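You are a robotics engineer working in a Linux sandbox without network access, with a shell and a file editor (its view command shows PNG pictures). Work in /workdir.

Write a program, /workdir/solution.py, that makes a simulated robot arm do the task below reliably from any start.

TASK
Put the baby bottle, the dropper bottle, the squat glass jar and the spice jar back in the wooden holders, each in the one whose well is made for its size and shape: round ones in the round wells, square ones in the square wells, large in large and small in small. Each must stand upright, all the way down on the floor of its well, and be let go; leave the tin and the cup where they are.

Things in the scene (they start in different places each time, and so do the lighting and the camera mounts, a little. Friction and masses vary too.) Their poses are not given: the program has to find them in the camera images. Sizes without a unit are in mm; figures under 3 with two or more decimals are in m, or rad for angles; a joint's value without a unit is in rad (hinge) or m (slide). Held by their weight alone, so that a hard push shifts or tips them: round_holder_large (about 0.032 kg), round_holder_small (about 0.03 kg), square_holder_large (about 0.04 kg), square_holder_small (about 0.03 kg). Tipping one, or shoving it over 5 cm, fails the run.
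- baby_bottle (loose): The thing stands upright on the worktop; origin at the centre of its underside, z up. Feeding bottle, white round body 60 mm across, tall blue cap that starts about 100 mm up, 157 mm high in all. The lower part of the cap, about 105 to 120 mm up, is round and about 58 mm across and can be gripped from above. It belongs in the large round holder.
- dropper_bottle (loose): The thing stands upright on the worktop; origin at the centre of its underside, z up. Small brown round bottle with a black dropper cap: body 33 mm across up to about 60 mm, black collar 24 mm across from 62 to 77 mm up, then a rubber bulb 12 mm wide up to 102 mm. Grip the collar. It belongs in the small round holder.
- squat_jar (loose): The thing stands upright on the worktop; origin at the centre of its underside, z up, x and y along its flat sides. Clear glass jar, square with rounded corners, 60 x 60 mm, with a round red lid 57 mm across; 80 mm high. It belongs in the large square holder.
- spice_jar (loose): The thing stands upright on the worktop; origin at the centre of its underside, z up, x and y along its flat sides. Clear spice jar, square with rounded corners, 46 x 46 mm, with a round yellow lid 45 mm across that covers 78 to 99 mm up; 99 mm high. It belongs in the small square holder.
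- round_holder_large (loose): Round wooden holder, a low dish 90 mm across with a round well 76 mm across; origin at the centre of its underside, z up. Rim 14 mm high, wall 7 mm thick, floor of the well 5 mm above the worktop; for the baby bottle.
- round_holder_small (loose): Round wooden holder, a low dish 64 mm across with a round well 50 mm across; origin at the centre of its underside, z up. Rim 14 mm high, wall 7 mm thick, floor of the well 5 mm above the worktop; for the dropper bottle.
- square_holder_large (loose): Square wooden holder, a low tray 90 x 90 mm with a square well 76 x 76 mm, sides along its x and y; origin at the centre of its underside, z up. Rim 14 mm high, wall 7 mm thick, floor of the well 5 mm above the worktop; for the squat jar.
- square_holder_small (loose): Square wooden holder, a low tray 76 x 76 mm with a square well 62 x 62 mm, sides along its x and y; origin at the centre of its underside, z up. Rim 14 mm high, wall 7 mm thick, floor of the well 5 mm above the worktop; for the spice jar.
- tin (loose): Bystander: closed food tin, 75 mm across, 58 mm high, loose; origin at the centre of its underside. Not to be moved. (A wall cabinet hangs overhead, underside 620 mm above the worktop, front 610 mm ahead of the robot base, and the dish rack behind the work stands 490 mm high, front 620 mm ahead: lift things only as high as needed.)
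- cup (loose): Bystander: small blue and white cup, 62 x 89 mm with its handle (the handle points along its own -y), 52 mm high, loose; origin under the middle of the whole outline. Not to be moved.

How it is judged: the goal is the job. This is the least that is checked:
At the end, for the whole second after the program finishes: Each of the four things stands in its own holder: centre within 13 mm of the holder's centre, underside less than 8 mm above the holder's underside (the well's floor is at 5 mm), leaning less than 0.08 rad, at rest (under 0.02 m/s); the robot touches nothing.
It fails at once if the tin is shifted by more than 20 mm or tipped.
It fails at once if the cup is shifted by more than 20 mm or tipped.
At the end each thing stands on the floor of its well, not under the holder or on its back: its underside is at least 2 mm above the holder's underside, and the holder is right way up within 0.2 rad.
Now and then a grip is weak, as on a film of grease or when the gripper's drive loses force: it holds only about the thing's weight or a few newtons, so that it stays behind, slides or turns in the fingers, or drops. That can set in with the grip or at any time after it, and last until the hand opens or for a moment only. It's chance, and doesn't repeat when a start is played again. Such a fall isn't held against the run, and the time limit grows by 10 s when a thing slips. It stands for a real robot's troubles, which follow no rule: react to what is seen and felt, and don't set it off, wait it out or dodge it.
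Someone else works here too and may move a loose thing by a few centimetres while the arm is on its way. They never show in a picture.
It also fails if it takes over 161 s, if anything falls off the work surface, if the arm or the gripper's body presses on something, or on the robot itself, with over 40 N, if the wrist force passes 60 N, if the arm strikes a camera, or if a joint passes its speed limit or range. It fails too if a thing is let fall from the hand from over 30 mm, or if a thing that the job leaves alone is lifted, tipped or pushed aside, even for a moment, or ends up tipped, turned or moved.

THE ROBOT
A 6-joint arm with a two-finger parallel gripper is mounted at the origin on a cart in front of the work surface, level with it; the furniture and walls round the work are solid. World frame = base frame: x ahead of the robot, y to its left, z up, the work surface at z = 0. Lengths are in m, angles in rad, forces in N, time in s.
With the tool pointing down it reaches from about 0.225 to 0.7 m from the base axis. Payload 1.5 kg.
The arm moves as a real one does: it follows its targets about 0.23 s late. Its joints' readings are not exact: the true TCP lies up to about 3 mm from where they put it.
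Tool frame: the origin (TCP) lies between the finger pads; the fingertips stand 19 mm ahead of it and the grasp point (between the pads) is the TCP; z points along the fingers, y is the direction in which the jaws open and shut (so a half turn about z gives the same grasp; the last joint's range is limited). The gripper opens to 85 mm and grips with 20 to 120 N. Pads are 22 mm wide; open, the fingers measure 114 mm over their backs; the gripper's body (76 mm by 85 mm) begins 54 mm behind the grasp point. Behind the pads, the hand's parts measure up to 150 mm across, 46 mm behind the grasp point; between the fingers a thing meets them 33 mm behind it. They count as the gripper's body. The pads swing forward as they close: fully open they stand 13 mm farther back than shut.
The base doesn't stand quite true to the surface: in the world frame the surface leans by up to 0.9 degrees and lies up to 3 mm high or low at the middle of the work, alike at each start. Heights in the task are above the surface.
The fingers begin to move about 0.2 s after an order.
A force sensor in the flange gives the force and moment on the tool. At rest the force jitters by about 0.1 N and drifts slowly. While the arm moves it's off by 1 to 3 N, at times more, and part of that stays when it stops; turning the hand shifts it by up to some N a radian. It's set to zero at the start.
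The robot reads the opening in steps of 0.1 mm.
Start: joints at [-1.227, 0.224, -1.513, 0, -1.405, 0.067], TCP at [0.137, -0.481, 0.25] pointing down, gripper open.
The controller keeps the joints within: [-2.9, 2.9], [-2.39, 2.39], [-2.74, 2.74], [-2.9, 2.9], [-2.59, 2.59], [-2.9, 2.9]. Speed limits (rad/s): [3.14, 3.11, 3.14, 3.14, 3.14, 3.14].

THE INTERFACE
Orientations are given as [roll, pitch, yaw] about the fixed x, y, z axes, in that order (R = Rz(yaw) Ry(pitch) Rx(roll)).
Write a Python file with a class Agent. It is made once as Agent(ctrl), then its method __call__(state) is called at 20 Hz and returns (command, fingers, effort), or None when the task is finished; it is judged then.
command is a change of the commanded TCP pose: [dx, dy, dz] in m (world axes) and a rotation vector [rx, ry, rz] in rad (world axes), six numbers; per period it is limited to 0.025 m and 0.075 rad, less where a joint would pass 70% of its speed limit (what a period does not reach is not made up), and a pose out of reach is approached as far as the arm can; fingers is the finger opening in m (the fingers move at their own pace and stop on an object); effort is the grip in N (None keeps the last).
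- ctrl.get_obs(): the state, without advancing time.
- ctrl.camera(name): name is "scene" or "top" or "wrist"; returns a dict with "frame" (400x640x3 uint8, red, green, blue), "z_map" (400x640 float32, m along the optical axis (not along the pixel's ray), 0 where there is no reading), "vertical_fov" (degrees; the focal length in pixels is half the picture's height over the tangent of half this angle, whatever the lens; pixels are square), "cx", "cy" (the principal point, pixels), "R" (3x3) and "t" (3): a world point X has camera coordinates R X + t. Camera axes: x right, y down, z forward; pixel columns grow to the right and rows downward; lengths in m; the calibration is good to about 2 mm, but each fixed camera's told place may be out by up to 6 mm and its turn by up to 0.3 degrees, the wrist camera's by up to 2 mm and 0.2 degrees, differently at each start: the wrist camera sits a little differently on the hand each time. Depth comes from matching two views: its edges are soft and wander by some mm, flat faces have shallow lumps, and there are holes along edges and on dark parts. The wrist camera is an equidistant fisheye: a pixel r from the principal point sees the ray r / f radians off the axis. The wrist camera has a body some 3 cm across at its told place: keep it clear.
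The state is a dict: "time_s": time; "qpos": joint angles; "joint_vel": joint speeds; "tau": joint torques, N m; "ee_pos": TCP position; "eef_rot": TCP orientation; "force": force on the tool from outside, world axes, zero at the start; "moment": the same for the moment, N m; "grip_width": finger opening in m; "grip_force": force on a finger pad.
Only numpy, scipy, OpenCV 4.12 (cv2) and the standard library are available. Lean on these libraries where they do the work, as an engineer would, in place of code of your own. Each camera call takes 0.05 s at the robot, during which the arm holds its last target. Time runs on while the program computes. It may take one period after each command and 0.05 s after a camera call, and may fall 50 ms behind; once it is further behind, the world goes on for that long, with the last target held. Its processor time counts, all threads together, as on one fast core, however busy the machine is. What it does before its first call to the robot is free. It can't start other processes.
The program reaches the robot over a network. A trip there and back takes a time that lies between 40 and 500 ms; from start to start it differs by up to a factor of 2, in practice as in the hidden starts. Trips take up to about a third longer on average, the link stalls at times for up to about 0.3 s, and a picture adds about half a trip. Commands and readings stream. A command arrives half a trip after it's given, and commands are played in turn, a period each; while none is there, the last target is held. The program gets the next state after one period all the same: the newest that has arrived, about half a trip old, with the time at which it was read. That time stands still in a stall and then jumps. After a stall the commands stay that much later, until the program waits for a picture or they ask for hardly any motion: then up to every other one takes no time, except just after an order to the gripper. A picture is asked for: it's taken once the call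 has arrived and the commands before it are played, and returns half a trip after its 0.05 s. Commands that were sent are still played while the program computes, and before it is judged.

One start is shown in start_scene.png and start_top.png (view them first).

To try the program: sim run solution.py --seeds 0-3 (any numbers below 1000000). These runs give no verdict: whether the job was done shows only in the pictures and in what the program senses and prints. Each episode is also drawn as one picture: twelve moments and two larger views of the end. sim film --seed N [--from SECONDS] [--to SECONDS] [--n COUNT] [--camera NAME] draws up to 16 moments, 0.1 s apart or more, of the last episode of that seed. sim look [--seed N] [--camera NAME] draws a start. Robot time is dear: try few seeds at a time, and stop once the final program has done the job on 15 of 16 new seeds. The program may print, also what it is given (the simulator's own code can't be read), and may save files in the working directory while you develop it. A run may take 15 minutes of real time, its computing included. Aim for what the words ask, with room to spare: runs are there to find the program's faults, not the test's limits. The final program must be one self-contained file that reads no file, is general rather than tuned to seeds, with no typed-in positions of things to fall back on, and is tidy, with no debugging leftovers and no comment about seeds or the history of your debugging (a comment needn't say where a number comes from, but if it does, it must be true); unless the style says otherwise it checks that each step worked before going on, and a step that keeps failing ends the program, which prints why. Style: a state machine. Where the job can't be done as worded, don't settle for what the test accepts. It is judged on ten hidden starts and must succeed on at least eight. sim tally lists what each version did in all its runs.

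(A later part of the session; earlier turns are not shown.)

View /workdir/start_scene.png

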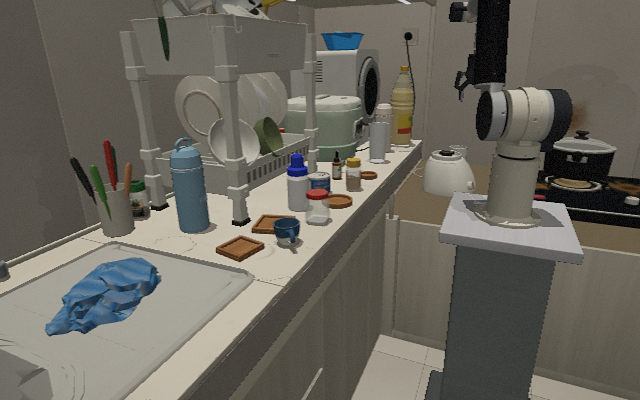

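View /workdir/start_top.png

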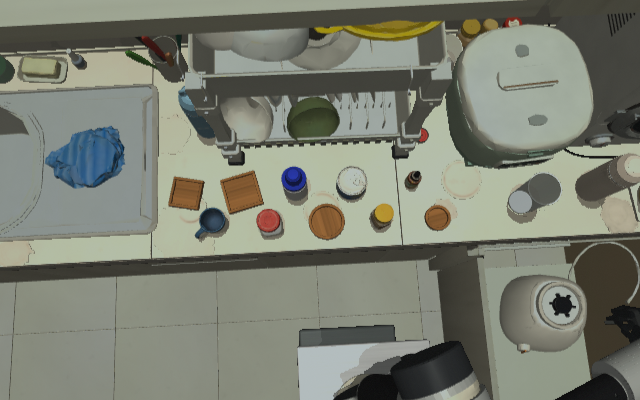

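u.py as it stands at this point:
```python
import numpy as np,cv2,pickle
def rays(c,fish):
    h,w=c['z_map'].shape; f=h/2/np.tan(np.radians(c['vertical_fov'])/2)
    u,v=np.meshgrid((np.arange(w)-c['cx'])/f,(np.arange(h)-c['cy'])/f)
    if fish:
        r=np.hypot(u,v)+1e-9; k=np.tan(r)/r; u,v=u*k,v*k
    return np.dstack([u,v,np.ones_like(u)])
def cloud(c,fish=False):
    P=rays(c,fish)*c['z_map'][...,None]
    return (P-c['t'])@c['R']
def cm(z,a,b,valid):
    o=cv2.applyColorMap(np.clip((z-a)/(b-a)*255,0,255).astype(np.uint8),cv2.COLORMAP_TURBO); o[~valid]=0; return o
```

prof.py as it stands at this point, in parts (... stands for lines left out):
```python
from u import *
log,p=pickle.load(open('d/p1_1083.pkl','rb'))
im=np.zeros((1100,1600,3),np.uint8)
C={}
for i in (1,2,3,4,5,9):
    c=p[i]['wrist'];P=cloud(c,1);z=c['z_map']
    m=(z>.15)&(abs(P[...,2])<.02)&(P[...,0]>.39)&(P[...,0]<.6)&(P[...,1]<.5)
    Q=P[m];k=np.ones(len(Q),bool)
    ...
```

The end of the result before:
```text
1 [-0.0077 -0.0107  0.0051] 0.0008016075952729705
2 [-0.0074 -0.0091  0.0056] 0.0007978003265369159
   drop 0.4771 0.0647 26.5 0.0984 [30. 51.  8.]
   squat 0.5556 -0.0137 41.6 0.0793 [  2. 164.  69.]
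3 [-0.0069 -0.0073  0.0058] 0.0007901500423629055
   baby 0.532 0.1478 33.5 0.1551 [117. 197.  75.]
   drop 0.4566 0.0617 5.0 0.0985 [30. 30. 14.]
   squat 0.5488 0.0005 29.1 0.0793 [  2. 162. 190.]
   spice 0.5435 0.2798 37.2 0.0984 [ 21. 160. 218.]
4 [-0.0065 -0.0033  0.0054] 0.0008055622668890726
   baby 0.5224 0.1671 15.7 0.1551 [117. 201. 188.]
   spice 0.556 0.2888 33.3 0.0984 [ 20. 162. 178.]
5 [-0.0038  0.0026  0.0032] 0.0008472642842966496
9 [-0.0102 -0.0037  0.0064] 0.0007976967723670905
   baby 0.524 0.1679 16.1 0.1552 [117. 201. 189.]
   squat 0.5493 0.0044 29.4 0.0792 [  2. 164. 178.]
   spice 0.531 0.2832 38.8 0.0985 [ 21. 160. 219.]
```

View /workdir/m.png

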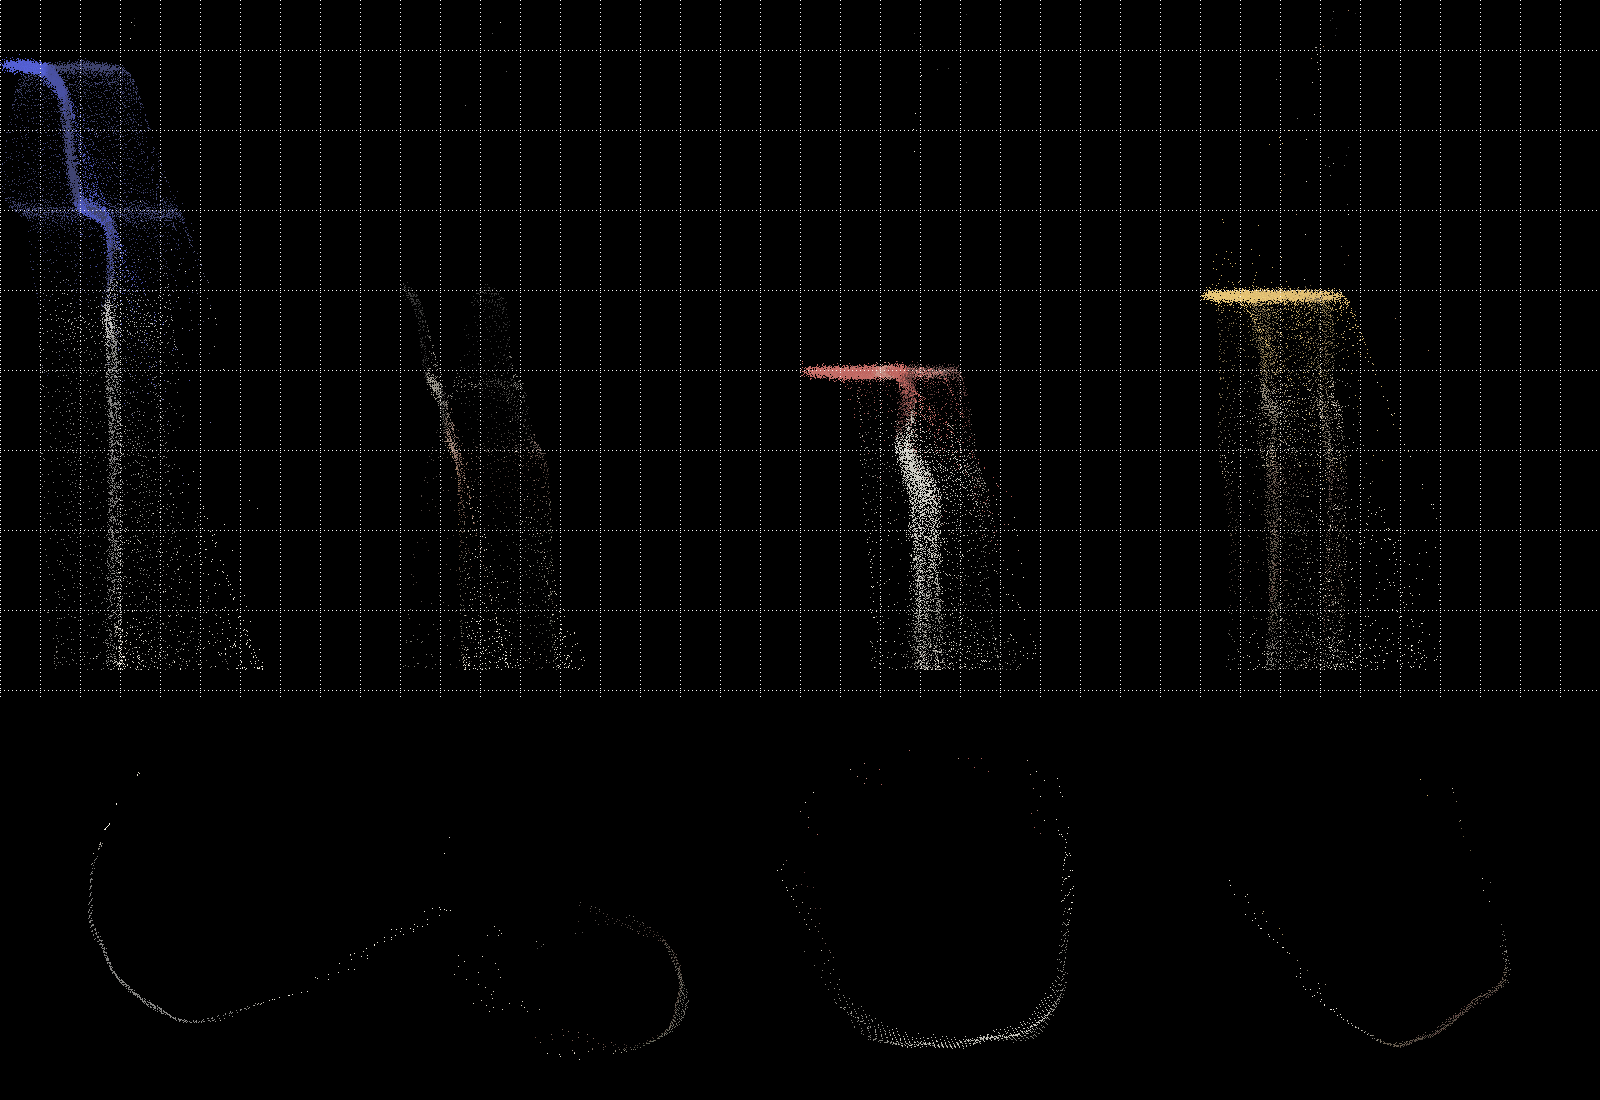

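```bash
cd /workdir; cat > solution.py <<'E'
"""Stand two bottles and two jars in their wooden holders.

The top camera gives the layout and a height map of what must not be touched.
The wrist camera measures each thing before it is gripped, then the thing in
the hand against its holder. `Agent` is a state machine: each state is a
generator that yields commands and returns the next state.

A hand pose is [x, y, z, yaw, tilt]. The tilt is about the axis of the jaws,
which stays level; a positive tilt leans the hand towards its camera.
"""
from dataclasses import dataclass
from enum import Enum, auto
from functools import lru_cache

import cv2
import numpy as np
from scipy import ndimage
from scipy.optimize import least_squares
from scipy.spatial.transform import Rotation

cv2.setNumThreads(1)

PERIOD = 0.05
UP = np.array([0.0, 0.0, 1.0])
QUARTER = np.pi / 2

WORK_ZONE = ((0.37, 0.61), (-0.34, 0.58))  # x and y limits of the search for loose things
MAP_ZONE = ((0.33, 0.72), (-0.62, 0.66))   # x and y limits of the height map
CELL = 0.003
BYSTANDER_HEIGHT = 0.06
TALLEST = 0.17                             # no loose thing reaches above this
RIM, FLOOR, WALL = 0.014, 0.005, 0.007     # the holders

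GRIP_FORCE = 35.0
MAX_OPENING = 0.085
TRAVEL_HEIGHT = 0.20                       # of the TCP, with the hand empty
CARRY_CLEARANCE = 0.016                    # under a carried thing
HOVER = RIM + CARRY_CLEARANCE              # least height of a carried thing's underside
USUAL_TILT = 0.18                          # keeps the wrist away from the rack
CONTACT_FORCE = 4.0
BUMP_FORCE = 20.0
MAX_TRIES = 4


class Failure(Exception):
    """The job cannot go on."""


class Setback(Exception):
    """A step did not work and may be tried again."""


def disc(radius):
    return cv2.getStructuringElement(cv2.MORPH_ELLIPSE, (2 * radius + 1,) * 2)


def grow(mask, radius):
    return cv2.dilate(mask.astype(np.uint8), disc(radius)) > 0


def wrap(angle, period):
    return (angle + period / 2) % period - period / 2


def within(points, zone):
    (x0, x1), (y0, y1) = zone
    x, y = points[..., 0], points[..., 1]
    return (x > x0) & (x < x1) & (y > y0) & (y < y1)


def thin(points, count):
    return points[::max(1, len(points) // count)]


def outline_distance(x, y, half, corner):
    """Signed distance from a square with rounded corners (a circle if corner == half)."""
    dx, dy = np.abs(x) - half + corner, np.abs(y) - half + corner
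    return np.hypot(np.maximum(dx, 0), np.maximum(dy, 0)) + np.minimum(np.maximum(dx, dy), 0) - corner


# ------------------------------------------------------------------ the things

@dataclass
class Frame:
    """A rigid placement."""
    pos: np.ndarray
    rot: np.ndarray

    def __matmul__(self, other):
        return Frame(self.apply(other.pos), self.rot @ other.rot)

    def inverse(self):
        return Frame(-self.pos @ self.rot, self.rot.T)

    def apply(self, points):
        return points @ self.rot.T + self.pos

    def local(self, points):
        return (points - self.pos) @ self.rot

    @property
    def lean(self):
        return np.arccos(np.clip(self.rot[2, 2], -1, 1))

    @property
    def yaw(self):
        return np.arctan2(self.rot[1, 0], self.rot[0, 0])


def upright(pos, yaw=0.0):
    return Frame(np.array(pos, float), Rotation.from_euler("z", yaw).as_matrix())


class Holder:
    def __init__(self, name, size, square):
        self.name, self.half, self.square = name, size / 2, square
        self.xy, self.yaw = None, 0.0

    def distance(self, x, y, yaw):
        """Signed distance from the outline, of points given from the centre."""
        c, s = np.cos(yaw), np.sin(yaw)
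        return outline_distance(c * x + s * y, c * y - s * x, self.half, 0 if self.square else self.half)

    @lru_cache(maxsize=None)
    def templates(self, step):
        """(yaw, image) pairs: +1 in a band inside the outline, -1 in a band outside."""
        n = int((self.half * (1.42 if self.square else 1) + 0.007) / step)
        x, y = np.mgrid[-n:n + 1, -n:n + 1] * step
        yaws = np.arange(0, QUARTER, QUARTER / 15) if self.square else [0.0]
        distances = [self.distance(x, y, yaw) for yaw in yaws]
        return [(yaw, (-np.sign(d) * (d > -0.009) * (d < 0.006)).astype(np.float32))
                for yaw, d in zip(yaws, distances)]


class Thing:
    """A bottle or jar. Its profile lists (height, half width, corner radius) in mm."""
    VOXEL, PAD = 0.001, 0.03

    def __init__(self, name, colour, profile, grip_height, grip_width, holder):
        self.name, self.colour, self.holder = name, colour, holder
        self.grip_height, self.grip_width = grip_height, grip_width
        self.profile = np.array(profile) / 1000
        self.height, self.half = self.profile[-1, 0], self.profile[0, 1]
        self.square = holder.square
        self.frame = None       # where it was last seen
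        self.measured = False   # whether the wrist camera gave that frame
        self.seated = False
        self.tries = 0
        self._build_model()

    def _section(self, z):
        return (np.interp(z, self.profile[:, 0], self.profile[:, k]) for k in (1, 2))

    def _build_model(self):
        reach = self.half + self.PAD
        self.corner = np.array([-reach, -reach, -self.PAD]) + self.VOXEL / 2
        x, y, z = np.ix_(*(np.arange(lo, hi, self.VOXEL) for lo, hi in
                           zip(self.corner, (reach, reach, self.height + self.PAD))))
        solid = (outline_distance(x, y, *self._section(z)) < 0) & (z > 0) & (z < self.height)
        field = np.where(solid, 0.5 - ndimage.distance_transform_edt(solid),
                         ndimage.distance_transform_edt(~solid) - 0.5)
        self.field = ndimage.gaussian_filter(field * self.VOXEL, 0.8)
        angle = np.linspace(0, 2 * np.pi, 24, endpoint=False) + np.pi / 24
        radial = np.c_[np.cos(angle), np.sin(angle)]
        rings = [[[0, 0, 0], [0, 0, self.height]]]
        for level in np.linspace(0, self.height, 9):
            half, corner = self._section(level)
            rings.append(np.c_[np.sign(radial) * (half - corner) + radial * corner, np.full(24, level)])
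        self.skin = np.vstack(rings)

    def distance(self, points, frame):
        """Signed distance of points from the surface, levelling off at PAD."""
        index = (frame.local(points) - self.corner) / self.VOXEL
        return ndimage.map_coordinates(self.field, index.T, order=1, mode="nearest")

    def middle(self, frame):
        return frame.apply(UP * self.height / 2)


def make_things():
    return [
        Thing("baby bottle", "blue",
              [(0, 29.5, 29.5), (117, 28.5, 28.5), (121, 20, 20), (150, 15.5, 15.5), (156, 11, 11)],
              0.121, 0.058, Holder("large round holder", 0.090, False)),
        Thing("dropper bottle", "dark",
              [(0, 16.5, 16.5), (55, 16.5, 16.5), (62, 12, 12), (76, 12, 12), (78, 6, 6), (102, 5.5, 5.5)],
              0.083, 0.024, Holder("small round holder", 0.064, False)),
        Thing("squat jar", "red",
              [(0, 30, 14), (53, 30, 14), (62, 26, 26), (68, 28, 28), (80, 28, 28)],
              0.081, 0.057, Holder("large square holder", 0.090, True)),
        Thing("spice jar", "yellow",
              [(0, 23, 8), (68, 23, 8), (76, 22.5, 22.5), (99, 22.5, 22.5)],
              0.098, 0.045, Holder("small square holder", 0.076, True)),
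    ]


# ------------------------------------------------------------------- the robot

SHOULDER, SHOULDER_OFFSET, UPPER_ARM, FOREARM, WRIST_OFFSET, TOOL = 0.2616, 0.0126, 0.3573, 0.4254, 0.0459, 0.2894
LAST_JOINT_LIMIT = 2.85


def hand_rotation(poses):
    poses = np.asarray(poses)
    return Rotation.from_euler("xyz", np.stack([np.full_like(poses[..., 0], np.pi), poses[..., 4], poses[..., 3]], -1))


def hand_frame(pose):
    return Frame(np.array(pose[:3]), hand_rotation(pose).as_matrix())


def joint_angles(poses):
    """Elbow-up inverse kinematics; the wrist's sideways offset is found by iteration."""
    rot = hand_rotation(poses).as_matrix()
    offset = np.zeros((len(poses), 3))
    for _ in range(4):
        x, y, z = (poses[:, :3] - TOOL * rot[:, :, 2] + offset - SHOULDER * UP).T
        radius = np.sqrt(np.maximum(x * x + y * y - SHOULDER_OFFSET ** 2, 1e-6))
        q1 = np.arctan2(y, x) - np.arctan2(SHOULDER_OFFSET, radius)
        cosine = (radius ** 2 + z ** 2 - UPPER_ARM ** 2 - FOREARM ** 2) / (2 * UPPER_ARM * FOREARM)
        bend = np.arccos(np.clip(cosine, -1, 1))
        q2 = np.arctan2(radius, z) - np.arctan2(FOREARM * np.sin(bend), UPPER_ARM + FOREARM * np.cos(bend))
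        forearm = Rotation.from_euler("ZY", np.c_[q1, q2 + bend]).as_matrix()
        wrist = forearm.transpose(0, 2, 1) @ rot
        q4 = np.arctan2(wrist[:, 1, 2], wrist[:, 0, 2])
        offset = WRIST_OFFSET * (forearm[:, :, 1] * np.cos(q4)[:, None] - forearm[:, :, 0] * np.sin(q4)[:, None])
    q5 = -np.arccos(np.clip(wrist[:, 2, 2], -1, 1))
    turn = q1 - poses[:, 3]
    q6 = turn + wrap(np.arctan2(-wrist[:, 2, 1], wrist[:, 2, 0]) - turn, 2 * np.pi)
    return np.c_[q1, q2, -bend, q4, q5, q6]


def reachable(poses, last_joint_limit=LAST_JOINT_LIMIT - 0.07):
    q = joint_angles(poses)
    return ((q[:, 2] < -0.5) & (q[:, 2] > -2.5) & (np.abs(q[:, 3]) < 1.7) & (q[:, 4] < -0.35)
            & (q[:, 4] > -2.4) & (np.abs(q[:, 5]) < last_joint_limit))


def fingertip(opening):
    """How far the fingertips stand ahead of the TCP."""
    return 0.019 - 0.013 * (opening / MAX_OPENING) ** 3


@lru_cache(maxsize=None)
def hand_points(opening):
    """Points on the fingers, the gripper's body, the camera and the wrist, in the tool frame."""
    tip, inner = fingertip(opening), opening / 2
    knuckle = 0.066 + 0.009 * (opening / MAX_OPENING) ** 2
    edges = [((inner + 0.002, tip), (inner + 0.012, tip), 0.011, 2),
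             ((inner + 0.0145, tip - 0.012), (inner + 0.0145, tip - 0.04), 0.013, 3),
             ((inner + 0.02, tip - 0.043), (inner + 0.033, tip - 0.048), 0.013, 3),
             ((inner + 0.033, tip - 0.055), (knuckle, -0.085), 0.013, 4),
             ((inner + 0.005, tip - 0.04), (0.015, -0.07), 0.02, 4)]
    points = [(x, side * y, z) for start, end, half, count in edges
              for y, z in np.linspace(start, end, count) for x in (-half, 0, half) for side in (-1, 1)]
    rings = [(0, 0, -0.054, 0.02, 8), (0, 0, -0.056, 0.043, 20), (0, 0, -0.14, 0.043, 16),
             (0, 0, -0.25, 0.06, 16), (0, 0, -0.33, 0.06, 12),
             (0.067, -0.009, -0.106, 0.01, 4), (0.067, -0.009, -0.112, 0.022, 10), (0.067, -0.009, -0.14, 0.022, 8)]
    for x, y, z, radius, count in rings:
        points += [(x + radius * np.cos(a), y + radius * np.sin(a), z) for a in np.arange(count) * 2 * np.pi / count]
    return np.array(points)


def opening_for(thing):
    return min(MAX_OPENING, thing.grip_width + 0.03)


# ------------------------------------------------------------------ perception

@lru_cache(maxsize=None)
def pixel_rays(shape, focal, cx, cy, fisheye):
    u, v = np.meshgrid((np.arange(shape[1]) - cx) / focal, (np.arange(shape[0]) - cy) / focal)
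    if fisheye:
        angle = np.hypot(u, v) + 1e-9
        u, v = u * np.tan(angle) / angle, v * np.tan(angle) / angle
    return np.dstack([u, v, np.ones_like(u)]).astype(np.float32)


def fit_plane(points, tolerances):
    """Coefficients of z = a x + b y + c through the points near the worktop."""
    design = np.c_[points[:, :2], np.ones(len(points))]
    plane = np.array([0, 0, np.median(points[:, 2])])
    for tolerance in tolerances:
        near = np.abs(design @ plane - points[:, 2]) < tolerance
        plane = np.linalg.lstsq(design[near], points[near, 2], rcond=None)[0]
    return plane


def level(plane, points):
    return plane[0] * points[..., 0] + plane[1] * points[..., 1] + plane[2]


def camera_frame(shot):
    return Frame(np.asarray(shot["t"]), np.asarray(shot["R"])).inverse()


class View:
    """One picture as a cloud of points, with their heights above the worktop."""

    def __init__(self, shot, camera, hand, opening, plane):
        self.wrist = hand is not None
        self.camera, self.hand = camera, hand
        depth = shot["z_map"]
        self.focal = depth.shape[0] / 2 / np.tan(np.radians(shot["vertical_fov"]) / 2)
        self.centre = np.array([shot["cx"], shot["cy"]])
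        rays = pixel_rays(depth.shape, self.focal, shot["cx"], shot["cy"], self.wrist)
        self.points = cv2.transform(rays * depth[..., None], np.c_[camera.rot, camera.pos])
        self.valid = depth > 0
        self.hue, self.saturation, self.value = cv2.split(cv2.cvtColor(shot["frame"], cv2.COLOR_RGB2HSV))
        self.bluish = shot["frame"][..., 2] > shot["frame"][..., 0].astype(int) + 8
        self.in_zone = self.valid & within(self.points, WORK_ZONE)

        table = self.in_zone & (np.abs(self.points[..., 2] - level(plane, self.points)) < 0.025)
        table &= self.saturation < 70
        self.plane, self.table, self.brightness = plane, None, 200
        if table.sum() > 3000:
            self.table = thin(self.points[table], 3000)
            self.plane = fit_plane(self.table, (0.008, 0.004, 0.002) if self.wrist else (0.015, 0.008, 0.006))
            self.brightness = np.percentile(thin(self.value[table], 3000), 80)
        self.height = self.points[..., 2] - level(self.plane, self.points).astype(np.float32)
        self.robot = self._hand_mask(opening) if self.wrist else self._arm_mask()
        self.usable = self.in_zone & ~self.robot
        self.solid = self.usable & ~self._depth_edges(depth)

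    def _hand_mask(self, opening):
        to_tool = self.hand.inverse()
        x, y, z = cv2.split(cv2.transform(self.points, np.c_[to_tool.rot, to_tool.pos]))
        near = self.valid & (np.abs(x) < 0.045) & (np.abs(y) < 0.09) & (z < fingertip(opening) + 0.004)
        return grow(near & ((np.abs(y) > opening / 2 - 0.002) | ((z < -0.026) & (self.value < 45))), 3)

    def _arm_mask(self):
        """Tall parts of the picture that reach out over the worktop from the robot's side."""
        tall = self.valid & (self.height > TALLEST) & (self.points[..., 0] < WORK_ZONE[0][1] - 0.02)
        tall &= (self.points[..., 1] > WORK_ZONE[1][0]) | (self.points[..., 0] < WORK_ZONE[0][0])
        _, labels = cv2.connectedComponents(grow(tall, 4).astype(np.uint8))
        return grow(np.isin(labels, np.unique(labels[tall & (self.points[..., 0] < MAP_ZONE[0][0])])), 6)

    def _depth_edges(self, depth):
        """Pixels whose depth is smeared between a near and a far surface."""
        weight = cv2.blur(self.valid.astype(np.float32), (3, 3))
        smooth = cv2.blur(depth, (3, 3)) / np.maximum(weight, 0.1)
        slope = cv2.magnitude(cv2.Sobel(smooth, -1, 1, 0, scale=1 / 8), cv2.Sobel(smooth, -1, 0, 1, scale=1 / 8))
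        return slope * self.focal > 7 * depth

    def project(self, points):
        local = self.camera.local(points)
        flat = local[..., :2] / np.maximum(local[..., 2:], 1e-3)
        if self.wrist:
            radius = np.linalg.norm(flat, axis=-1, keepdims=True) + 1e-9
            flat *= np.arctan(radius) / radius
        return (flat * self.focal + self.centre).astype(np.float32)

    def silhouette(self, things, margin=3):
        mask = np.zeros(self.valid.shape, np.uint8)
        for thing in things:
            if thing.frame is not None:
                pixels = self.project(thing.frame.apply(thing.skin)).round().astype(np.int32)
                cv2.fillConvexPoly(mask, cv2.convexHull(pixels), 1)
        return grow(mask, margin)

    def shows(self, points):
        """Whether all the points are in the picture and clear of the robot."""
        u, v = self.project(points).round().astype(int).T
        rows, columns = self.valid.shape
        return bool(((u >= 0) & (u < columns) & (v >= 0) & (v < rows)).all() and not self.robot[v, u].any())

    def coloured(self, colour):
        if colour == "dark":
            return (self.value < 0.42 * self.brightness) & ~self.bluish & ((self.hue < 35) | (self.value < 30))
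        low, high = {"red": (-8, 6), "yellow": (18, 32), "blue": (111, 130), "wood": (7, 19)}[colour]
        in_hue = ((self.hue >= low) & (self.hue <= high)) | (self.hue.astype(int) >= 180 + low)
        return in_hue & (self.saturation > 100) & (self.value > 20)

    def marker(self, thing, others, near=None, radius=np.inf):
        """Points of the largest patch in the thing's own colour, or None."""
        mask = self.usable & self.coloured(thing.colour) & (self.height > RIM + 0.006)
        if near is not None:
            mask &= np.hypot(self.points[..., 0] - near[0], self.points[..., 1] - near[1]) < radius
        if thing.colour == "dark":
            mask &= ~self.silhouette(others) & (self.saturation > 0)
            if not self.wrist:
                mask &= ~grow(self.valid & (self.height > TALLEST), 10) & ~grow(self.bluish & (self.saturation > 90), 2)
        count, labels = cv2.connectedComponents(grow(mask, 1).astype(np.uint8))
        if count < 2:
            return None
        patch = mask & (labels == np.bincount(labels[mask]).argmax())
        return self.points[patch].astype(float) if patch.sum() > (80 if self.wrist else 25) else None

    def top_of(self, marker):
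        """Centre of the marker's highest part."""
        summit = np.percentile(marker[:, 2], 90)
        return np.r_[np.mean(marker[np.abs(marker[:, 2] - summit) < 0.008, :2], axis=0), summit]

    def fit_thing(self, thing, guesses, standing=False):
        """Fit the thing's shape to the depth. Returns its frame, or None if nothing matches."""
        middle = thing.middle(guesses[0])
        cloud = thin(self.points[self.solid & (self.height > RIM + 0.003)], 12000).astype(float)
        cloud = thin(cloud[np.linalg.norm(cloud - middle, axis=1) < thing.height / 2 + 0.06], 2500)
        if len(cloud) < 60:
            return None

        def support(frame):
            return np.exp(-(thing.distance(cloud, frame) / 0.003) ** 2).sum()

        starts = sorted(guesses, key=support, reverse=True)[:2]
        frame = max((self._refine(thing, cloud, start, standing) for start in starts), key=support)
        distance = thing.distance(cloud, frame)
        on_surface = np.sum(np.abs(distance) < 0.003)
        self.quality = on_surface / max(1, np.sum(distance < 0.01))
        return frame if on_surface > 50 and self.quality > 0.7 else None

    @staticmethod
    def _refine(thing, cloud, frame, standing):
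        tilt_stiffness = 1.0 if standing else 0.01
        for reach, scale in ((0.015, 0.003), (0.006, 0.001)):
            points = thin(cloud[thing.distance(cloud, frame) < reach], 700)
            start, pivot = frame, UP * thing.grip_height

            def moved(step):
                turn = Rotation.from_rotvec(step[3:]).as_matrix()
                return start @ Frame(step[:3] + pivot - turn @ pivot, turn)

            def residuals(step):
                distance = thing.distance(points, moved(step))
                softened = np.sign(distance) * scale * np.sqrt(np.log1p((distance / scale) ** 2))
                return np.r_[softened, step[3:5] * tilt_stiffness, step[5] * (0.003 if thing.square else 1.0)]

            frame = moved(least_squares(residuals, np.zeros(6), x_scale=[1, 1, 1, 25, 25, 50], xtol=1e-3,
                                        ftol=1e-3, max_nfev=15).x)
        return frame

    def wood_map(self, things, zone, step):
        """Plan view of the zone: +1 where a holder can be, -1 where none is, 0 where hidden."""
        evidence = np.where(self.coloured("wood"), 1, -1).astype(np.float32)
        evidence[self.robot | self.silhouette(things) | grow(self.valid & (self.height > 0.03), 2)] = 0
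        x, y = np.meshgrid(np.arange(*zone[0], step), np.arange(*zone[1], step), indexing="ij")
        layers = []
        for height in (0, RIM):
            points = np.dstack([x, y, np.zeros_like(x)])
            points[..., 2] = level(self.plane, points) + height
            layers.append(cv2.remap(evidence, self.project(points), None, cv2.INTER_LINEAR))
        return x, y, np.minimum(*layers)

    def fit_holder(self, holder, wood_map, step):
        """Match the holder's outline to a wood map. Returns (xy, yaw, share of it seen), or None."""
        x, y, evidence = wood_map
        best = -np.inf
        for angle, template in holder.templates(step):
            _, score, _, (j, i) = cv2.minMaxLoc(cv2.matchTemplate(evidence, template, cv2.TM_CCORR))
            if score > best:
                n = len(template) // 2
                best, guess = score, np.array([x[i + n, j + n], y[i + n, j + n], angle])
        band = np.abs(holder.distance(x - guess[0], y - guess[1], guess[2])) < 0.006
        x, y, evidence = x[band], y[band], evidence[band]

        def expected(v):
            return -np.tanh(holder.distance(x - v[0], y - v[1], v[2]) / step)

        fit = least_squares(lambda v: np.r_[np.abs(evidence) * (expected(v) - evidence), v[2] - guess[2]],
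                            guess, x_scale=[1, 1, 30], xtol=1e-4, ftol=1e-3).x
        agreement = expected(fit) * evidence
        seen = np.abs(evidence).mean()
        self.quality = agreement.sum() / max(1, np.abs(agreement).sum())
        return (fit[:2], fit[2], seen) if seen > 0.2 and self.quality > 0.8 else None


class World:
    """What is known about the worktop and everything on it."""

    def __init__(self):
        self.things = make_things()
        self.plane = np.zeros(3)
        self.table_points = []
        self.edge = None
        self.x, self.y = np.meshgrid(np.arange(*MAP_ZONE[0], CELL), np.arange(*MAP_ZONE[1], CELL), indexing="ij")
        self.clutter = np.zeros(self.x.shape, np.float32)   # heights of all that is not part of the job
        self.top_shift = np.zeros(3)                        # correction to the top camera's told place

    def others(self, thing):
        return [other for other in self.things if other is not thing]

    def ground(self, xy):
        return level(self.plane, np.asarray(xy))

    def cells(self, x, y):
        i = np.clip(((x - MAP_ZONE[0][0]) / CELL + 0.5).astype(np.int32), 0, self.x.shape[0] - 1)
        j = np.clip(((y - MAP_ZONE[1][0]) / CELL + 0.5).astype(np.int32), 0, self.x.shape[1] - 1)
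        return i, j

    def seat(self, thing):
        """The thing's frame when it stands in its holder."""
        holder = thing.holder
        return upright([*holder.xy, self.ground(holder.xy) + FLOOR], holder.yaw)

    def is_seated(self, thing):
        """Whether the thing was last seen upright on the floor of its well."""
        offset = thing.frame.pos - self.seat(thing).pos
        if thing.square:
            offset = offset @ self.seat(thing).rot
        off_centre = np.abs(offset[:2]).max() if thing.square else np.hypot(*offset[:2])
        return thing.frame.lean < 0.07 and abs(offset[2]) < 0.0045 and off_centre < 0.0095

    def rough_frames(self, view, thing, near=None, radius=np.inf):
        """Guesses at the thing's frame from its colour alone, and whether it seems to stand."""
        marker = view.marker(thing, self.others(thing), near, radius)
        if marker is None:
            return [], False
        top = view.top_of(marker)
        ground = level(view.plane, top)
        if top[2] - ground > 2 * thing.half + 0.4 * (thing.height - 2 * thing.half):
            base = max(ground, top[2] - thing.height) if view.wrist else self.ground(top)
            yaws = np.arange(0, QUARTER, QUARTER / 6) if thing.square else [0.0]
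            return [upright([*top[:2], base], yaw) for yaw in yaws], True
        mark = np.r_[marker[:, :2].mean(axis=0), max(ground + thing.half, top[2] - thing.half)]
        along = thing.height / 2 if thing.colour == "dark" else thing.grip_height - 0.005
        rots = Rotation.from_euler("ZY", [[yaw, QUARTER] for yaw in np.arange(24) * np.pi / 12]).as_matrix()
        return [Frame(mark - along * rot[:, 2], rot) for rot in rots], False

    def survey(self, view, skip=()):
        """Update from the top camera whatever it shows to have moved."""
        if self.edge is None:
            self.plane, self.edge = view.plane, np.percentile(view.table[:, 0], 0.5)
        for thing in sorted(self.things, key=lambda t: t.colour == "dark"):
            if thing in skip or (thing.frame is not None and not view.shows(thing.frame.apply(thing.skin))):
                continue
            frames, standing = self.rough_frames(view, thing)
            if not frames or not view.shows(frames[0].apply(thing.skin)):
                continue
            frame = frames[0]
            if not standing:
                cloud = view.points[view.usable & (view.height > RIM + 0.004)]
                frame = max(frames, key=lambda f: np.sum(thing.distance(cloud, f) < 0.004))
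            if thing.frame is None or np.linalg.norm(thing.middle(frame) - thing.middle(thing.frame)) > 0.014:
                thing.frame, thing.measured, thing.seated = frame, False, False
        wood = view.wood_map(self.things, np.add(WORK_ZONE, (-0.03, 0.03)), 0.002)
        for thing in self.things:
            holder = thing.holder
            fit = view.fit_holder(holder, wood, 0.002)
            if fit and (holder.xy is None or (fit[2] > 0.7 and np.linalg.norm(fit[0] - holder.xy) > 0.012)):
                holder.xy, holder.yaw, thing.seated = fit[0], fit[1], False
        self._map_clutter(view)

    def _map_clutter(self, view):
        hidden = view.robot | view.silhouette(self.things, 5)
        dark_blue = view.bluish & (view.saturation > 70) & view.in_zone
        raised = view.valid & ~hidden & ((view.height > 0.022) | dark_blue) & ~view.coloured("wood")
        raised &= within(view.points, MAP_ZONE) & (view.height < 0.55)
        raised = cv2.morphologyEx(raised.astype(np.uint8), cv2.MORPH_OPEN, np.ones((2, 2), np.uint8)) > 0
        fresh = np.zeros_like(self.clutter)
        points = view.points[raised]
        np.maximum.at(fresh, self.cells(points[:, 0], points[:, 1]), np.maximum(view.height[raised], BYSTANDER_HEIGHT))
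        fresh = cv2.morphologyEx(fresh, cv2.MORPH_CLOSE, disc(3))
        cells = np.dstack([self.x, self.y, self.clutter])
        covered = cv2.remap(grow(hidden, 4).astype(np.uint8), view.project(cells), None, cv2.INTER_NEAREST) > 0
        self.clutter = np.where(covered, np.maximum(self.clutter, fresh), fresh)

    def note_table(self, view):
        if view.table is not None:
            self.table_points.append(thin(view.table, 400))
            if len(self.table_points) > 0:
                self.plane = fit_plane(np.vstack(self.table_points), (0.012, 0.005, 0.003))

    def measure_thing(self, view, thing):
        """Find a thing that is not in the hand with the wrist camera."""
        guesses, standing = self.rough_frames(view, thing, thing.middle(thing.frame), 0.11)
        frame = guesses and view.fit_thing(thing, guesses)
        if not frame:
            return False
        thing.frame, thing.measured = frame, True
        return True

    def measure_held(self, view, thing, hold):
        """The frame, in the tool frame, of a thing in the hand, or None."""
        expected = view.hand @ hold
        frame = view.fit_thing(thing, [expected])
        if frame is None:
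            guesses = [view.hand @ Frame(UP * drop, Rotation.from_euler("y", turn).as_matrix()) @ hold
                       for drop in np.arange(0, 0.05, 0.008) for turn in np.arange(-0.9, 0.91, 0.15)]
            frame = view.fit_thing(thing, guesses)
        if frame is None:
            return None
        thing.frame = frame
        return view.hand.inverse() @ frame

    def measure_holder(self, view, holder):
        zone = holder.xy[:, None] + np.array([-1, 1]) * (1.42 * holder.half + 0.06)
        fit = view.fit_holder(holder, view.wood_map(self.things, zone, 0.001), 0.001)
        if fit:
            holder.xy, holder.yaw = fit[:2]
        return bool(fit)

    def align_top_camera(self, view, thing):
        """Shift all that the top camera showed so that it agrees with the wrist camera about a thing."""
        frames, standing = self.rough_frames(view, thing)
        return frames, standing

    def height_map(self, without=None, seated=()):
        """Heights of everything but one thing, with some things imagined in their holders."""
        heights = self.clutter.copy()
        for thing in self.things:
            holder = thing.holder
            window = self._window(holder.xy, 0.07)
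            inside = holder.distance(self.x[window] - holder.xy[0], self.y[window] - holder.xy[1], holder.yaw) < 0
            heights[window] = np.maximum(heights[window], RIM * inside)
            if thing is not without:
                self._draw(heights, thing, self.seat(thing) if thing in seated else thing.frame)
        return heights + self.ground(np.dstack([self.x, self.y])).astype(np.float32)

    def _window(self, xy, reach):
        (i0, i1), (j0, j1) = self.cells(xy[0] + np.array([-reach, reach]), xy[1] + np.array([-reach, reach]))
        return slice(i0, i1 + 1), slice(j0, j1 + 1)

    def _draw(self, heights, thing, frame):
        if frame.lean > 0.2:
            points = frame.apply(thing.skin)
            patch = np.zeros_like(heights)
            hull = cv2.convexHull(np.stack(self.cells(points[:, 0], points[:, 1])[::-1], 1))
            cv2.fillConvexPoly(patch, hull, float(points[:, 2].max() - self.ground(frame.pos)))
            np.maximum(heights, patch, out=heights)
            return
        window = self._window(frame.pos, 0.05)
        radius = np.hypot(self.x[window] - frame.pos[0], self.y[window] - frame.pos[1])
        base = max(0.0, frame.pos[2] - self.ground(frame.pos))
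        for z, half, corner in thing.profile:
            widest = (half - corner) * np.sqrt(2) + corner + 0.002
            heights[window] = np.maximum(heights[window], (base + z + 0.002) * (radius < widest))


# -------------------------------------------------------------------- planning

class Planner:
    """Chooses hand poses and paths that keep clear of a height map."""
    MARGINS = (2, 4, 7)     # sideways margins in cells: the least allowed, then better ones
    YAWS = np.arange(-3.4, 3.6, 0.08)

    def __init__(self, world, without=None, seated=()):
        self.world = world
        heights = world.height_map(without, seated)
        self.maps = [cv2.dilate(heights, disc(margin)) for margin in self.MARGINS]

    def lowest(self, xy, rot, points, margin):
        """Least TCP height at which the points clear the map; xy is (n, m, 2), rot (n, 3, 3)."""
        offsets = (points @ rot.transpose(0, 2, 1)).astype(np.float32)[:, None]
        xy = xy.astype(np.float32)
        cells = self.world.cells(xy[..., :1] + offsets[..., 0], xy[..., 1:] + offsets[..., 1])
        return (self.maps[margin][cells] - offsets[..., 2]).max(axis=-1)

    def pose_costs(self, poses, opening):
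        """Infinite where the hand would touch or cannot reach; low for roomy, usual poses."""
        cost = np.where(reachable(poses) & reachable(poses + [0, 0, 0.09, 0, 0]), 0.0, np.inf)
        live = np.isfinite(cost)
        if live.any():
            rot = hand_rotation(poses[live]).as_matrix()
            for margin, penalty in enumerate((np.inf, 3.0, 1.0)):
                needed = self.lowest(poses[live, None, :2], rot, hand_points(opening), margin)[:, 0]
                cost[live] += np.where(poses[live, 2] < needed + 0.004, penalty, 0)
        return cost + 0.6 * np.abs(poses[:, 3] + 2.7) + 4 * np.abs(poses[:, 4] - USUAL_TILT)

    def grasps(self, thing):
        """Poses that grip a standing thing, and their costs."""
        point = thing.frame.apply(UP * thing.grip_height)
        poses = np.array([[*point, yaw, tilt] for tilt in (USUAL_TILT, 0.06, 0.36) for yaw in self.YAWS])
        costs = self.pose_costs(poses, opening_for(thing))
        return poses[np.isfinite(costs)], costs[np.isfinite(costs)]

    def placings(self, thing, hold, seat):
        """Poses that stand a held thing at the seat, and their costs, however it is turned."""
        axis = hold.rot[:, 2]
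        tilt = np.arctan2(-axis[0], -axis[2])
        poses = np.zeros((len(self.YAWS), 5))
        poses[:, 3], poses[:, 4] = self.YAWS, tilt
        poses[:, :3] = seat.pos - hand_rotation(poses).apply(hold.pos)
        return poses, self.pose_costs(poses, opening_for(thing))

    @staticmethod
    def misfit(thing, hold, poses, seat):
        """Angle by which a square jar, held so, is turned from its holder."""
        if not thing.square:
            return np.zeros(len(poses))
        side = hand_rotation(poses).apply(hold.rot[:, 0])
        return wrap(np.arctan2(side[:, 1], side[:, 0]) - seat.yaw, QUARTER)

    def best_placing(self, thing, hold, seat, yaw_now):
        """The pose that stands the held thing at the seat, or None."""
        poses, costs = self.placings(thing, hold, seat)
        misfit = self.misfit(thing, hold, poses, seat)
        costs = costs + np.abs(poses[:, 3] - yaw_now) + np.where(np.abs(misfit) < 0.2, 30 * np.abs(misfit), np.inf)
        best = costs.argmin()
        if not np.isfinite(costs[best]):
            return None
        pose = poses[best]
        pose[3] -= np.clip(misfit[best], -0.04, 0.04)
        pose[:3] = seat.pos - hand_rotation(pose).apply(hold.pos)
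        return pose

    def best_transfer(self, thing):
        """The best (cost, grasp, placing) for moving a thing to its holder; placing may be None."""
        grasps, costs = self.grasps(thing)
        if not len(grasps):
            return np.inf, None, None
        seat = self.world.seat(thing)
        best = (costs.min() + 50, grasps[costs.argmin()], None)
        for tilt in np.unique(grasps[:, 4]):
            group = grasps[:, 4] == tilt
            first = grasps[group][0]
            hold = hand_frame(first).inverse() @ thing.frame
            placings, placing_costs = self.placings(thing, hold, seat)
            total = costs[group, None] + placing_costs + 0.7 * np.abs(grasps[group, 3:4] - placings[:, 3])
            if thing.square and thing.measured:
                turned = self.misfit(thing, hold, placings, seat) - (grasps[group, 3:4] - first[3])
                misfit = np.abs(wrap(turned, QUARTER))
                total += np.where(misfit < 0.12, 30 * misfit, np.inf)
            i, j = np.unravel_index(total.argmin(), total.shape)
            if total[i, j] < best[0]:
                best = (total[i, j], grasps[group][i], placings[j])
        return best

    def route(self, start, goal, points, loaded):
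        """A path between two poses that stays low and off the front edge. Returns (cost, poses)."""
        span = goal[:2] - start[:2]
        length = np.linalg.norm(span)
        count = int(max(length / 0.012, np.abs(goal[3:] - start[3:]).max() / 0.1)) + 3
        poses = np.linspace(start, goal, count)
        rot = hand_rotation(poses).as_matrix()
        across = np.array([-span[1], span[0]]) / length if length > 0.01 else np.array([1.0, 0.0])
        offsets = np.arange(-11, 12) * 0.01
        xy = poses[:, None, :2] + offsets[:, None] * across
        base = poses[:, 2:3]
        rise = np.maximum(self.lowest(xy, rot, points, 2) + CARRY_CLEARANCE - base, 0)
        cost = rise / 0.04 + 0.5 * np.abs(offsets) + 50 * np.maximum(0.34 - np.linalg.norm(xy, axis=-1), 0)
        if loaded:
            cost += 200 * np.maximum(self.world.edge + 0.06 - xy[..., 0], 0)
        total, lanes = self._cheapest_lanes(cost)
        sideways = ndimage.gaussian_filter1d(offsets[lanes], 1.2, mode="constant")
        sideways[[0, -1]] = 0
        poses[:, :2] += sideways[:, None] * across
        needed = np.maximum(self.lowest(poses[:, None, :2], rot, points, 1)[:, 0] + CARRY_CLEARANCE, poses[:, 2])
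        needed = ndimage.maximum_filter1d(needed, 3)
        along = np.r_[0, np.cumsum(np.linalg.norm(np.diff(poses[:, :2], axis=0), axis=1) + 0.002)]
        ramped = (needed - 1.3 * np.abs(along[:, None] - along)).max(axis=1)
        poses[:, 2] = np.maximum(ndimage.gaussian_filter1d(ramped, 1.5, mode="nearest"), needed)
        return total * (length + 0.03) / count / 0.05, poses

    @staticmethod
    def _cheapest_lanes(cost):
        """Dynamic programming over (station, lane), from the middle lane to the middle lane."""
        lanes = np.arange(cost.shape[1])
        middle = len(lanes) // 2
        change = np.abs(lanes[:, None] - lanes)
        change = np.where(change <= 2, 0.2 * change ** 2, np.inf)
        total, parents = np.where(lanes == middle, 0.0, np.inf), []
        for row in cost[1:]:
            options = total + change
            parents.append(options.argmin(axis=1))
            total = options.min(axis=1) + row
        chosen = [middle]
        for parent in reversed(parents):
            chosen.append(parent[chosen[-1]])
        return total[middle], chosen[::-1]


def loaded_points(thing, hold):
    return np.vstack([hand_points(thing.grip_width), hold.apply(thing.skin)])


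def raised(pose, height):
    return pose + np.array([0, 0, height, 0, 0])


def best_order(world, pending):
    """The order that keeps the things lowest while carried and leaves the hand the most room."""
    @lru_cache(maxsize=None)
    def rest(done):
        options = []
        for thing in pending:
            if thing not in done:
                planner = Planner(world, thing, done)
                cost, grasp, placing = planner.best_transfer(thing)
                if placing is not None:
                    points = loaded_points(thing, hand_frame(grasp).inverse() @ thing.frame)
                    cost += planner.route(raised(grasp, HOVER), raised(placing, HOVER), thin(points, 150), True)[0]
                later, order = rest(done | {thing})
                options.append((min(cost, 500) + later, [thing] + order))
        return min(options, key=lambda option: option[0], default=(0.0, []))

    return rest(frozenset())[1]


def timed(path, speed, ramp=0.4):
    """Poses along a path, one a period, within the speed limits and eased at both ends."""
    path = path.copy()
    joints = joint_angles(path)
    path[:, 3] += joints[:, 5] - np.clip(joints[:, 5], -LAST_JOINT_LIMIT, LAST_JOINT_LIMIT)
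    steps = np.diff(path, axis=0)
    durations = np.max([np.linalg.norm(steps[:, :3], axis=1) / speed, np.linalg.norm(steps[:, 3:], axis=1) / 1.2,
                        np.abs(np.diff(joints, axis=0)).max(axis=1) / 1.6], axis=0)
    clock = np.r_[0, np.cumsum(durations + 1e-6)]
    ticks = int(np.ceil(clock[-1] / PERIOD))
    window = np.ones(int(ramp / PERIOD))
    times = np.cumsum(np.convolve(np.full(ticks, clock[-1] / ticks), window / window.sum()))
    return np.stack([np.interp(times, clock, column) for column in path.T], axis=1)


# ----------------------------------------------------------- the state machine

class State(Enum):
    SURVEY = auto()
    CHOOSE = auto()
    INSPECT = auto()
    ALIGN = auto()
    GRASP = auto()
    LIFT = auto()
    CARRY = auto()
    AIM = auto()
    LOWER = auto()
    RELEASE = auto()
    VERIFY = auto()
    RECOVER = auto()
    FINISH = auto()
    DONE = auto()


class Agent:
    def __init__(self, ctrl):
        self.ctrl = ctrl
        self.world = World()
        self.obs = None
        self.pose = None            # the commanded hand pose
        self.fingers = MAX_OPENING  # the commanded opening
        self.mount = None           # the tool frame as seen from the wrist camera
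        self.order = []
        self.thing = None           # the thing being worked on
        self.hold = None            # its frame in the tool frame, while it is gripped
        self.held_width = None
        self.goal = None            # the pose for the next grasp or placing
        self.machine = self._run()

    def __call__(self, state):
        self.obs = state
        return next(self.machine, None)

    def _run(self):
        self.pose = np.r_[self.obs["ee_pos"], self.obs["eef_rot"][2], self.obs["eef_rot"][1]]
        state = State.SURVEY
        try:
            while state is not State.DONE:
                try:
                    state = yield from getattr(self, "_" + state.name.lower())()
                except Setback as setback:
                    self._count_setback(state, setback)
                    state = State.RECOVER
        except Failure as failure:
            self._say(f"stopped in {state.name}: {failure}")

    def _say(self, text):
        print(f"[{self.obs['time_s']:5.1f} s] {text}")

    def _count_setback(self, state, setback):
        self._say(f"{self.thing.name}, {state.name}: {setback}")
        self.thing.tries += 1
        if self.thing.tries > MAX_TRIES:
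            raise Failure(f"the {self.thing.name} keeps failing: {setback}")

    # Motion and sensing

    def _step(self, pose):
        turn = (hand_rotation(pose) * hand_rotation(self.pose).inv()).as_rotvec()
        command = np.r_[pose[:3] - self.pose[:3], turn]
        self.pose = pose
        yield command, self.fingers, GRIP_FORCE

    def _wait(self, seconds):
        for _ in range(round(seconds / PERIOD)):
            yield from self._step(self.pose)

    def _wait_until(self, condition, seconds):
        for _ in range(round(seconds / PERIOD)):
            if condition():
                return True
            yield from self._step(self.pose)
        return condition()

    def _slipped(self):
        return self.hold is not None and abs(self.obs["grip_width"] - self.held_width) > 0.003

    def _follow(self, path, speed, guarded=True):
        """Move along a path; brake and raise a setback on a bump or a slip."""
        poses, force = timed(path, speed), self.obs["force"]
        for index, pose in enumerate(poses):
            bumped = np.linalg.norm(self.obs["force"] - force) > BUMP_FORCE
            if guarded and (bumped or self._slipped()):
                for later in (poses[max(0, index - 8):index][::-1] if bumped else poses[index:index + 1]):
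                    yield from self._step(later)
                raise Setback("the hand bumped into something" if bumped else "it slipped in the fingers")
            yield from self._step(pose)

    def _move(self, pose, speed=0.2, guarded=True):
        if np.abs(pose - self.pose).max() > 2e-4:
            yield from self._follow(np.linspace(self.pose, pose, 8), speed, guarded)

    def _travel(self, goal, planner):
        """Go to a pose by a planned path, rising first and sinking last as needed."""
        loaded = self.hold is not None
        points = loaded_points(self.thing, self.hold) if loaded else hand_points(MAX_OPENING)
        _, path = planner.route(self.pose, goal, points, loaded)
        if not reachable(path, np.pi).all():
            raise Setback("the way there is out of reach")
        if path[0, 2] - self.pose[2] > 0.01:
            yield from self._move(path[0])
        path[0] = self.pose
        if path[-1, 2] - goal[2] < 0.01:
            path[-1] = goal
        yield from self._follow(path, 0.2 if loaded else 0.35)
        yield from self._move(goal)

    def _look(self):
        """Let the arm come to rest, then take a wrist picture."""
        yield from self._wait(0.35)
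        shot = self.ctrl.camera("wrist")
        yield from self._wait(PERIOD)
        camera = camera_frame(shot)
        view = View(shot, camera, camera @ self.mount, self.obs["grip_width"], self.world.plane)
        self.world.note_table(view)
        return view

    def _look_from_top(self):
        shot = self.ctrl.camera("top")
        camera = camera_frame(shot)
        camera.pos += self.world.top_shift
        return View(shot, camera, None, 0.0, self.world.plane)

    def _viewpoint(self, point):
        """A pose from which the wrist camera sees the top and the near side of a thing."""
        yaw = max(np.arctan2(point[1], point[0]) - 2.55, -2.85)
        xy = point[:2] + 0.035 * np.array([np.cos(yaw), np.sin(yaw)])
        return np.r_[min(xy[0], 0.52), xy[1], self.world.ground(xy) + TRAVEL_HEIGHT, yaw, USUAL_TILT]

    def _measure_held(self, view):
        hold = self.world.measure_held(view, self.thing, self.hold)
        if hold is None:
            raise Setback("it is not seen in the hand")
        self.hold = hold

    def _plan_placing(self):
        planner = Planner(self.world, self.thing)
        self.goal = planner.best_placing(self.thing, self.hold, self.world.seat(self.thing), self.pose[3])
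        if self.goal is None:
            raise Setback("there is no room for the hand at the holder")
        return planner

    # States

    def _survey(self):
        """Find everything from above while the arm is out of the way."""
        self.mount = camera_frame(self.ctrl.camera("wrist")).inverse() @ hand_frame(self.pose)
        for _ in range(MAX_TRIES):
            self.world.survey(self._look_from_top())
            missing = [t.name for t in self.world.things if t.frame is None]
            missing += [t.holder.name for t in self.world.things if t.holder.xy is None]
            yield from self._wait(PERIOD)
            if not missing:
                self.order = best_order(self.world, self.world.things)
                return State.CHOOSE
        raise Failure("cannot find the " + ", the ".join(missing))

    def _choose(self):
        yield from ()
        pending = [thing for thing in self.order if not thing.seated]
        if not pending:
            return State.FINISH
        self.thing = pending[0]
        return State.INSPECT

    def _inspect(self):
        """Look at the thing from close by, and at the whole worktop from above."""
        thing, world = self.thing, self.world
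        self.fingers = MAX_OPENING
        yield from self._travel(self._viewpoint(thing.middle(thing.frame)), Planner(world))
        view = yield from self._look()
        if not world.measure_thing(view, thing):
            raise Setback("it is not seen where it was")
        near = [other for other in world.others(thing) if view.shows(other.frame.apply(other.skin))]
        near = [other for other in near if world.measure_thing(view, other)]
        world.survey(self._look_from_top(), skip=near + [thing])
        return State.ALIGN

    def _align(self):
        """Bring the open hand just above the thing and check that it is still there."""
        thing, world = self.thing, self.world
        for _ in range(MAX_TRIES):
            _, grasp, _ = Planner(world, thing).best_transfer(thing)
            if grasp is None:
                raise Setback("there is no room for the hand")
            self.fingers = opening_for(thing)
            yield from self._travel(raised(grasp, thing.height - thing.grip_height + 0.04), Planner(world))
            view = yield from self._look()
            if not world.measure_thing(view, thing):
                raise Setback("it is not seen under the hand")
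            self.goal = np.r_[thing.frame.apply(UP * thing.grip_height), grasp[3:]]
            if np.linalg.norm(self.goal - grasp) < 0.006:
                return State.GRASP
        raise Setback("it does not stay in place")

    def _grasp(self):
        thing = self.thing
        yield from self._move(np.r_[self.goal[:2], self.pose[2], self.goal[3:]])
        yield from self._move(self.goal, 0.1)
        yield from self._wait(0.2)
        self.fingers = 0.0
        yield from self._wait_until(lambda: self.obs["grip_force"] > 0.6 * GRIP_FORCE, 2.0)
        yield from self._wait(0.15)
        self.hold, self.held_width = hand_frame(self.pose).inverse() @ thing.frame, self.obs["grip_width"]
        if abs(self.held_width - thing.grip_width) > 0.007:
            raise Setback(f"the fingers closed to {self.held_width * 1000:.0f} mm")
        return State.LIFT

    def _lift(self):
        thing = self.thing
        yield from self._move(raised(self.pose, HOVER), 0.08)
        view = yield from self._look()
        self._measure_held(view)
        if self._slipped() or thing.frame.pos[2] - self.world.ground(thing.frame.pos) < HOVER - 0.008:
            raise Setback("it did not come up with the hand")
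        return State.CARRY

    def _carry(self):
        planner = self._plan_placing()
        yield from self._travel(raised(self.goal, HOVER - FLOOR), planner)
        return State.AIM

    def _aim(self):
        """Measure the thing against its holder, and centre it just above the rim."""
        for attempt in range(MAX_TRIES):
            view = yield from self._look()
            if self._slipped():
                raise Setback("it slipped in the fingers")
            self._measure_held(view)
            if not self.world.measure_holder(view, self.thing.holder):
                raise Setback("the holder is not seen")
            self._plan_placing()
            error = np.linalg.norm(self.goal[:2] - self.pose[:2])
            if error > 0.012:
                return State.CARRY
            yield from self._move(raised(self.goal, RIM - FLOOR + 0.005), 0.06)
            if attempt > 0 and error < 0.003:
                return State.LOWER
        raise Setback("it does not come to rest over the well")

    def _lower(self):
        """Sink in short steps until the floor of the well is felt."""
        rest = self.obs["force"][2]

        def touching():
            return self.obs["force"][2] - rest > CONTACT_FORCE

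        for height in (0.006, 0.001, -0.0005, -0.002, -0.0035):
            yield from self._move(raised(self.goal, height), 0.03)
            yield from self._wait_until(lambda: touching() or self.obs["ee_pos"][2] < self.pose[2] + 0.001, 1.2)
            if touching():
                break
        if height > 0.004:
            raise Setback("it met the rim")
        return State.RELEASE

    def _release(self):
        thing = self.thing
        if self.hold is not None:
            thing.frame = hand_frame(self.pose) @ self.hold
        self.hold, self.fingers = None, opening_for(thing)
        if not (yield from self._wait_until(lambda: self.obs["grip_width"] > self.fingers - 0.008, 2.5)):
            raise Failure("the fingers do not open")
        clear = max(self.pose[2], self.world.ground(self.pose) + thing.height + 0.05)
        yield from self._move(np.r_[self.pose[:2], clear, self.pose[3:]], 0.15, guarded=False)
        return State.VERIFY

    def _verify(self):
        thing, world = self.thing, self.world
        view = yield from self._look()
        if not world.measure_thing(view, thing):
            raise Setback("it is not seen after being let go")
        thing.seated = world.measure_holder(view, thing.holder) and world.is_seated(thing)
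        if not thing.seated:
            raise Setback("it does not stand in its well")
        off_centre = np.linalg.norm(thing.frame.pos[:2] - thing.holder.xy)
        self._say(f"the {thing.name} stands in the {thing.holder.name}, {off_centre * 1000:.1f} mm off centre")
        return State.CHOOSE

    def _recover(self):
        yield from self._wait(1.0)
        view = yield from self._look()
        self._look_from_top()
        if self.hold is not None and self.obs["grip_width"] > 0.004:
            self.held_width = self.obs["grip_width"]
            self._measure_held(view)
            if self.thing.frame.pos[2] - self.world.ground(self.thing.frame.pos) > 0.008:
                return State.CARRY
        self.hold, self.fingers = None, MAX_OPENING
        yield from self._wait(1.0)
        yield from self._move(np.r_[self.pose[:2], max(self.pose[2], TRAVEL_HEIGHT), self.pose[3:]], guarded=False)
        self.world.measure_thing((yield from self._look()), self.thing)
        return State.CHOOSE

    def _finish(self):
        yield from self._wait(0.5)
        self._say("all four stand in their holders")
        return State.DONE
E
cat > off.py <<'E'
import pickle,time,numpy as np,cv2,glob
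from solution import *
from u import cm
ims=[]
for f in sorted(glob.glob('d/p0_*')):
    d=pickle.load(open(f,'rb'));W=World();t=time.time()
    v=View(d['top'],camera_frame(d['top']),None,0,W.plane);W.survey(v);print('survey',time.time()-t,W.edge,W.plane)
    for th in W.things: print(th.name,th.frame and (th.frame.pos.round(3),th.frame.lean),th.holder.xy,th.holder.yaw)
    t=time.time();o=best_order(W,W.things);print([a.name for a in o],time.time()-t)
    im=cm(W.height_map(),-.01,.2,np.ones_like(W.x,bool));done=[]
    for th in o:
        pl=Planner(W,th,done);c,g,p=pl.best_transfer(th);print(round(c,1),g.round(2),p.round(2))
        c,path=pl.route(raised(g,HOVER),raised(p,HOVER),loaded_points(th,hand_frame(g).inverse()@th.frame),True);print('  ',round(c,1),(path[:,2]-th.grip_height).max(),len(timed(path,.2))*.05)
        i,j=W.cells(path[:,0],path[:,1]);im[i,j]=255;done.append(th)
    ims.append(cv2.resize(im[::-1,::-1],None,fx=3,fy=3,interpolation=0))
cv2.imwrite('m.png',np.vstack(ims))
log,p=pickle.load(open('d/p1_1083.pkl','rb'))
s=p[3]['st'];print(joint_angles(np.array([np.r_[s['ee_pos'],s['eef_rot'][2],s['eef_rot'][1]]])),s['qpos'])
W=World();W.survey(View(p[0]['top'],camera_frame(p[0]['top']),None,0,W.plane))
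for i in (1,2,3,4,5,9):
    s=p[i]['st'];t=time.time();v=View(p[i]['wrist'],camera_frame(p[i]['wrist']),Frame(s['ee_pos'],Rotation.from_euler('xyz',s['eef_rot']).as_matrix()),.085,W.plane);print(i,time.time()-t);W.note_table(v)
    for th in W.things:
        t=time.time();v.quality=0
        if v.shows(th.frame.apply(th.skin)): print('  ',th.name,W.measure_thing(v,th),th.frame.pos.round(4),round(th.frame.lean,3),round(wrap(th.frame.yaw,QUARTER),3),round(v.quality,2),round(time.time()-t,3))
        t=time.time()
        if W.measure_holder(v,th.holder): print('      ',th.holder.name,th.holder.xy.round(4),round(wrap(th.holder.yaw,QUARTER),3),round(v.quality,2),round(time.time()-t,3))
E
OMP_NUM_THREADS=1 python3 off.py
```

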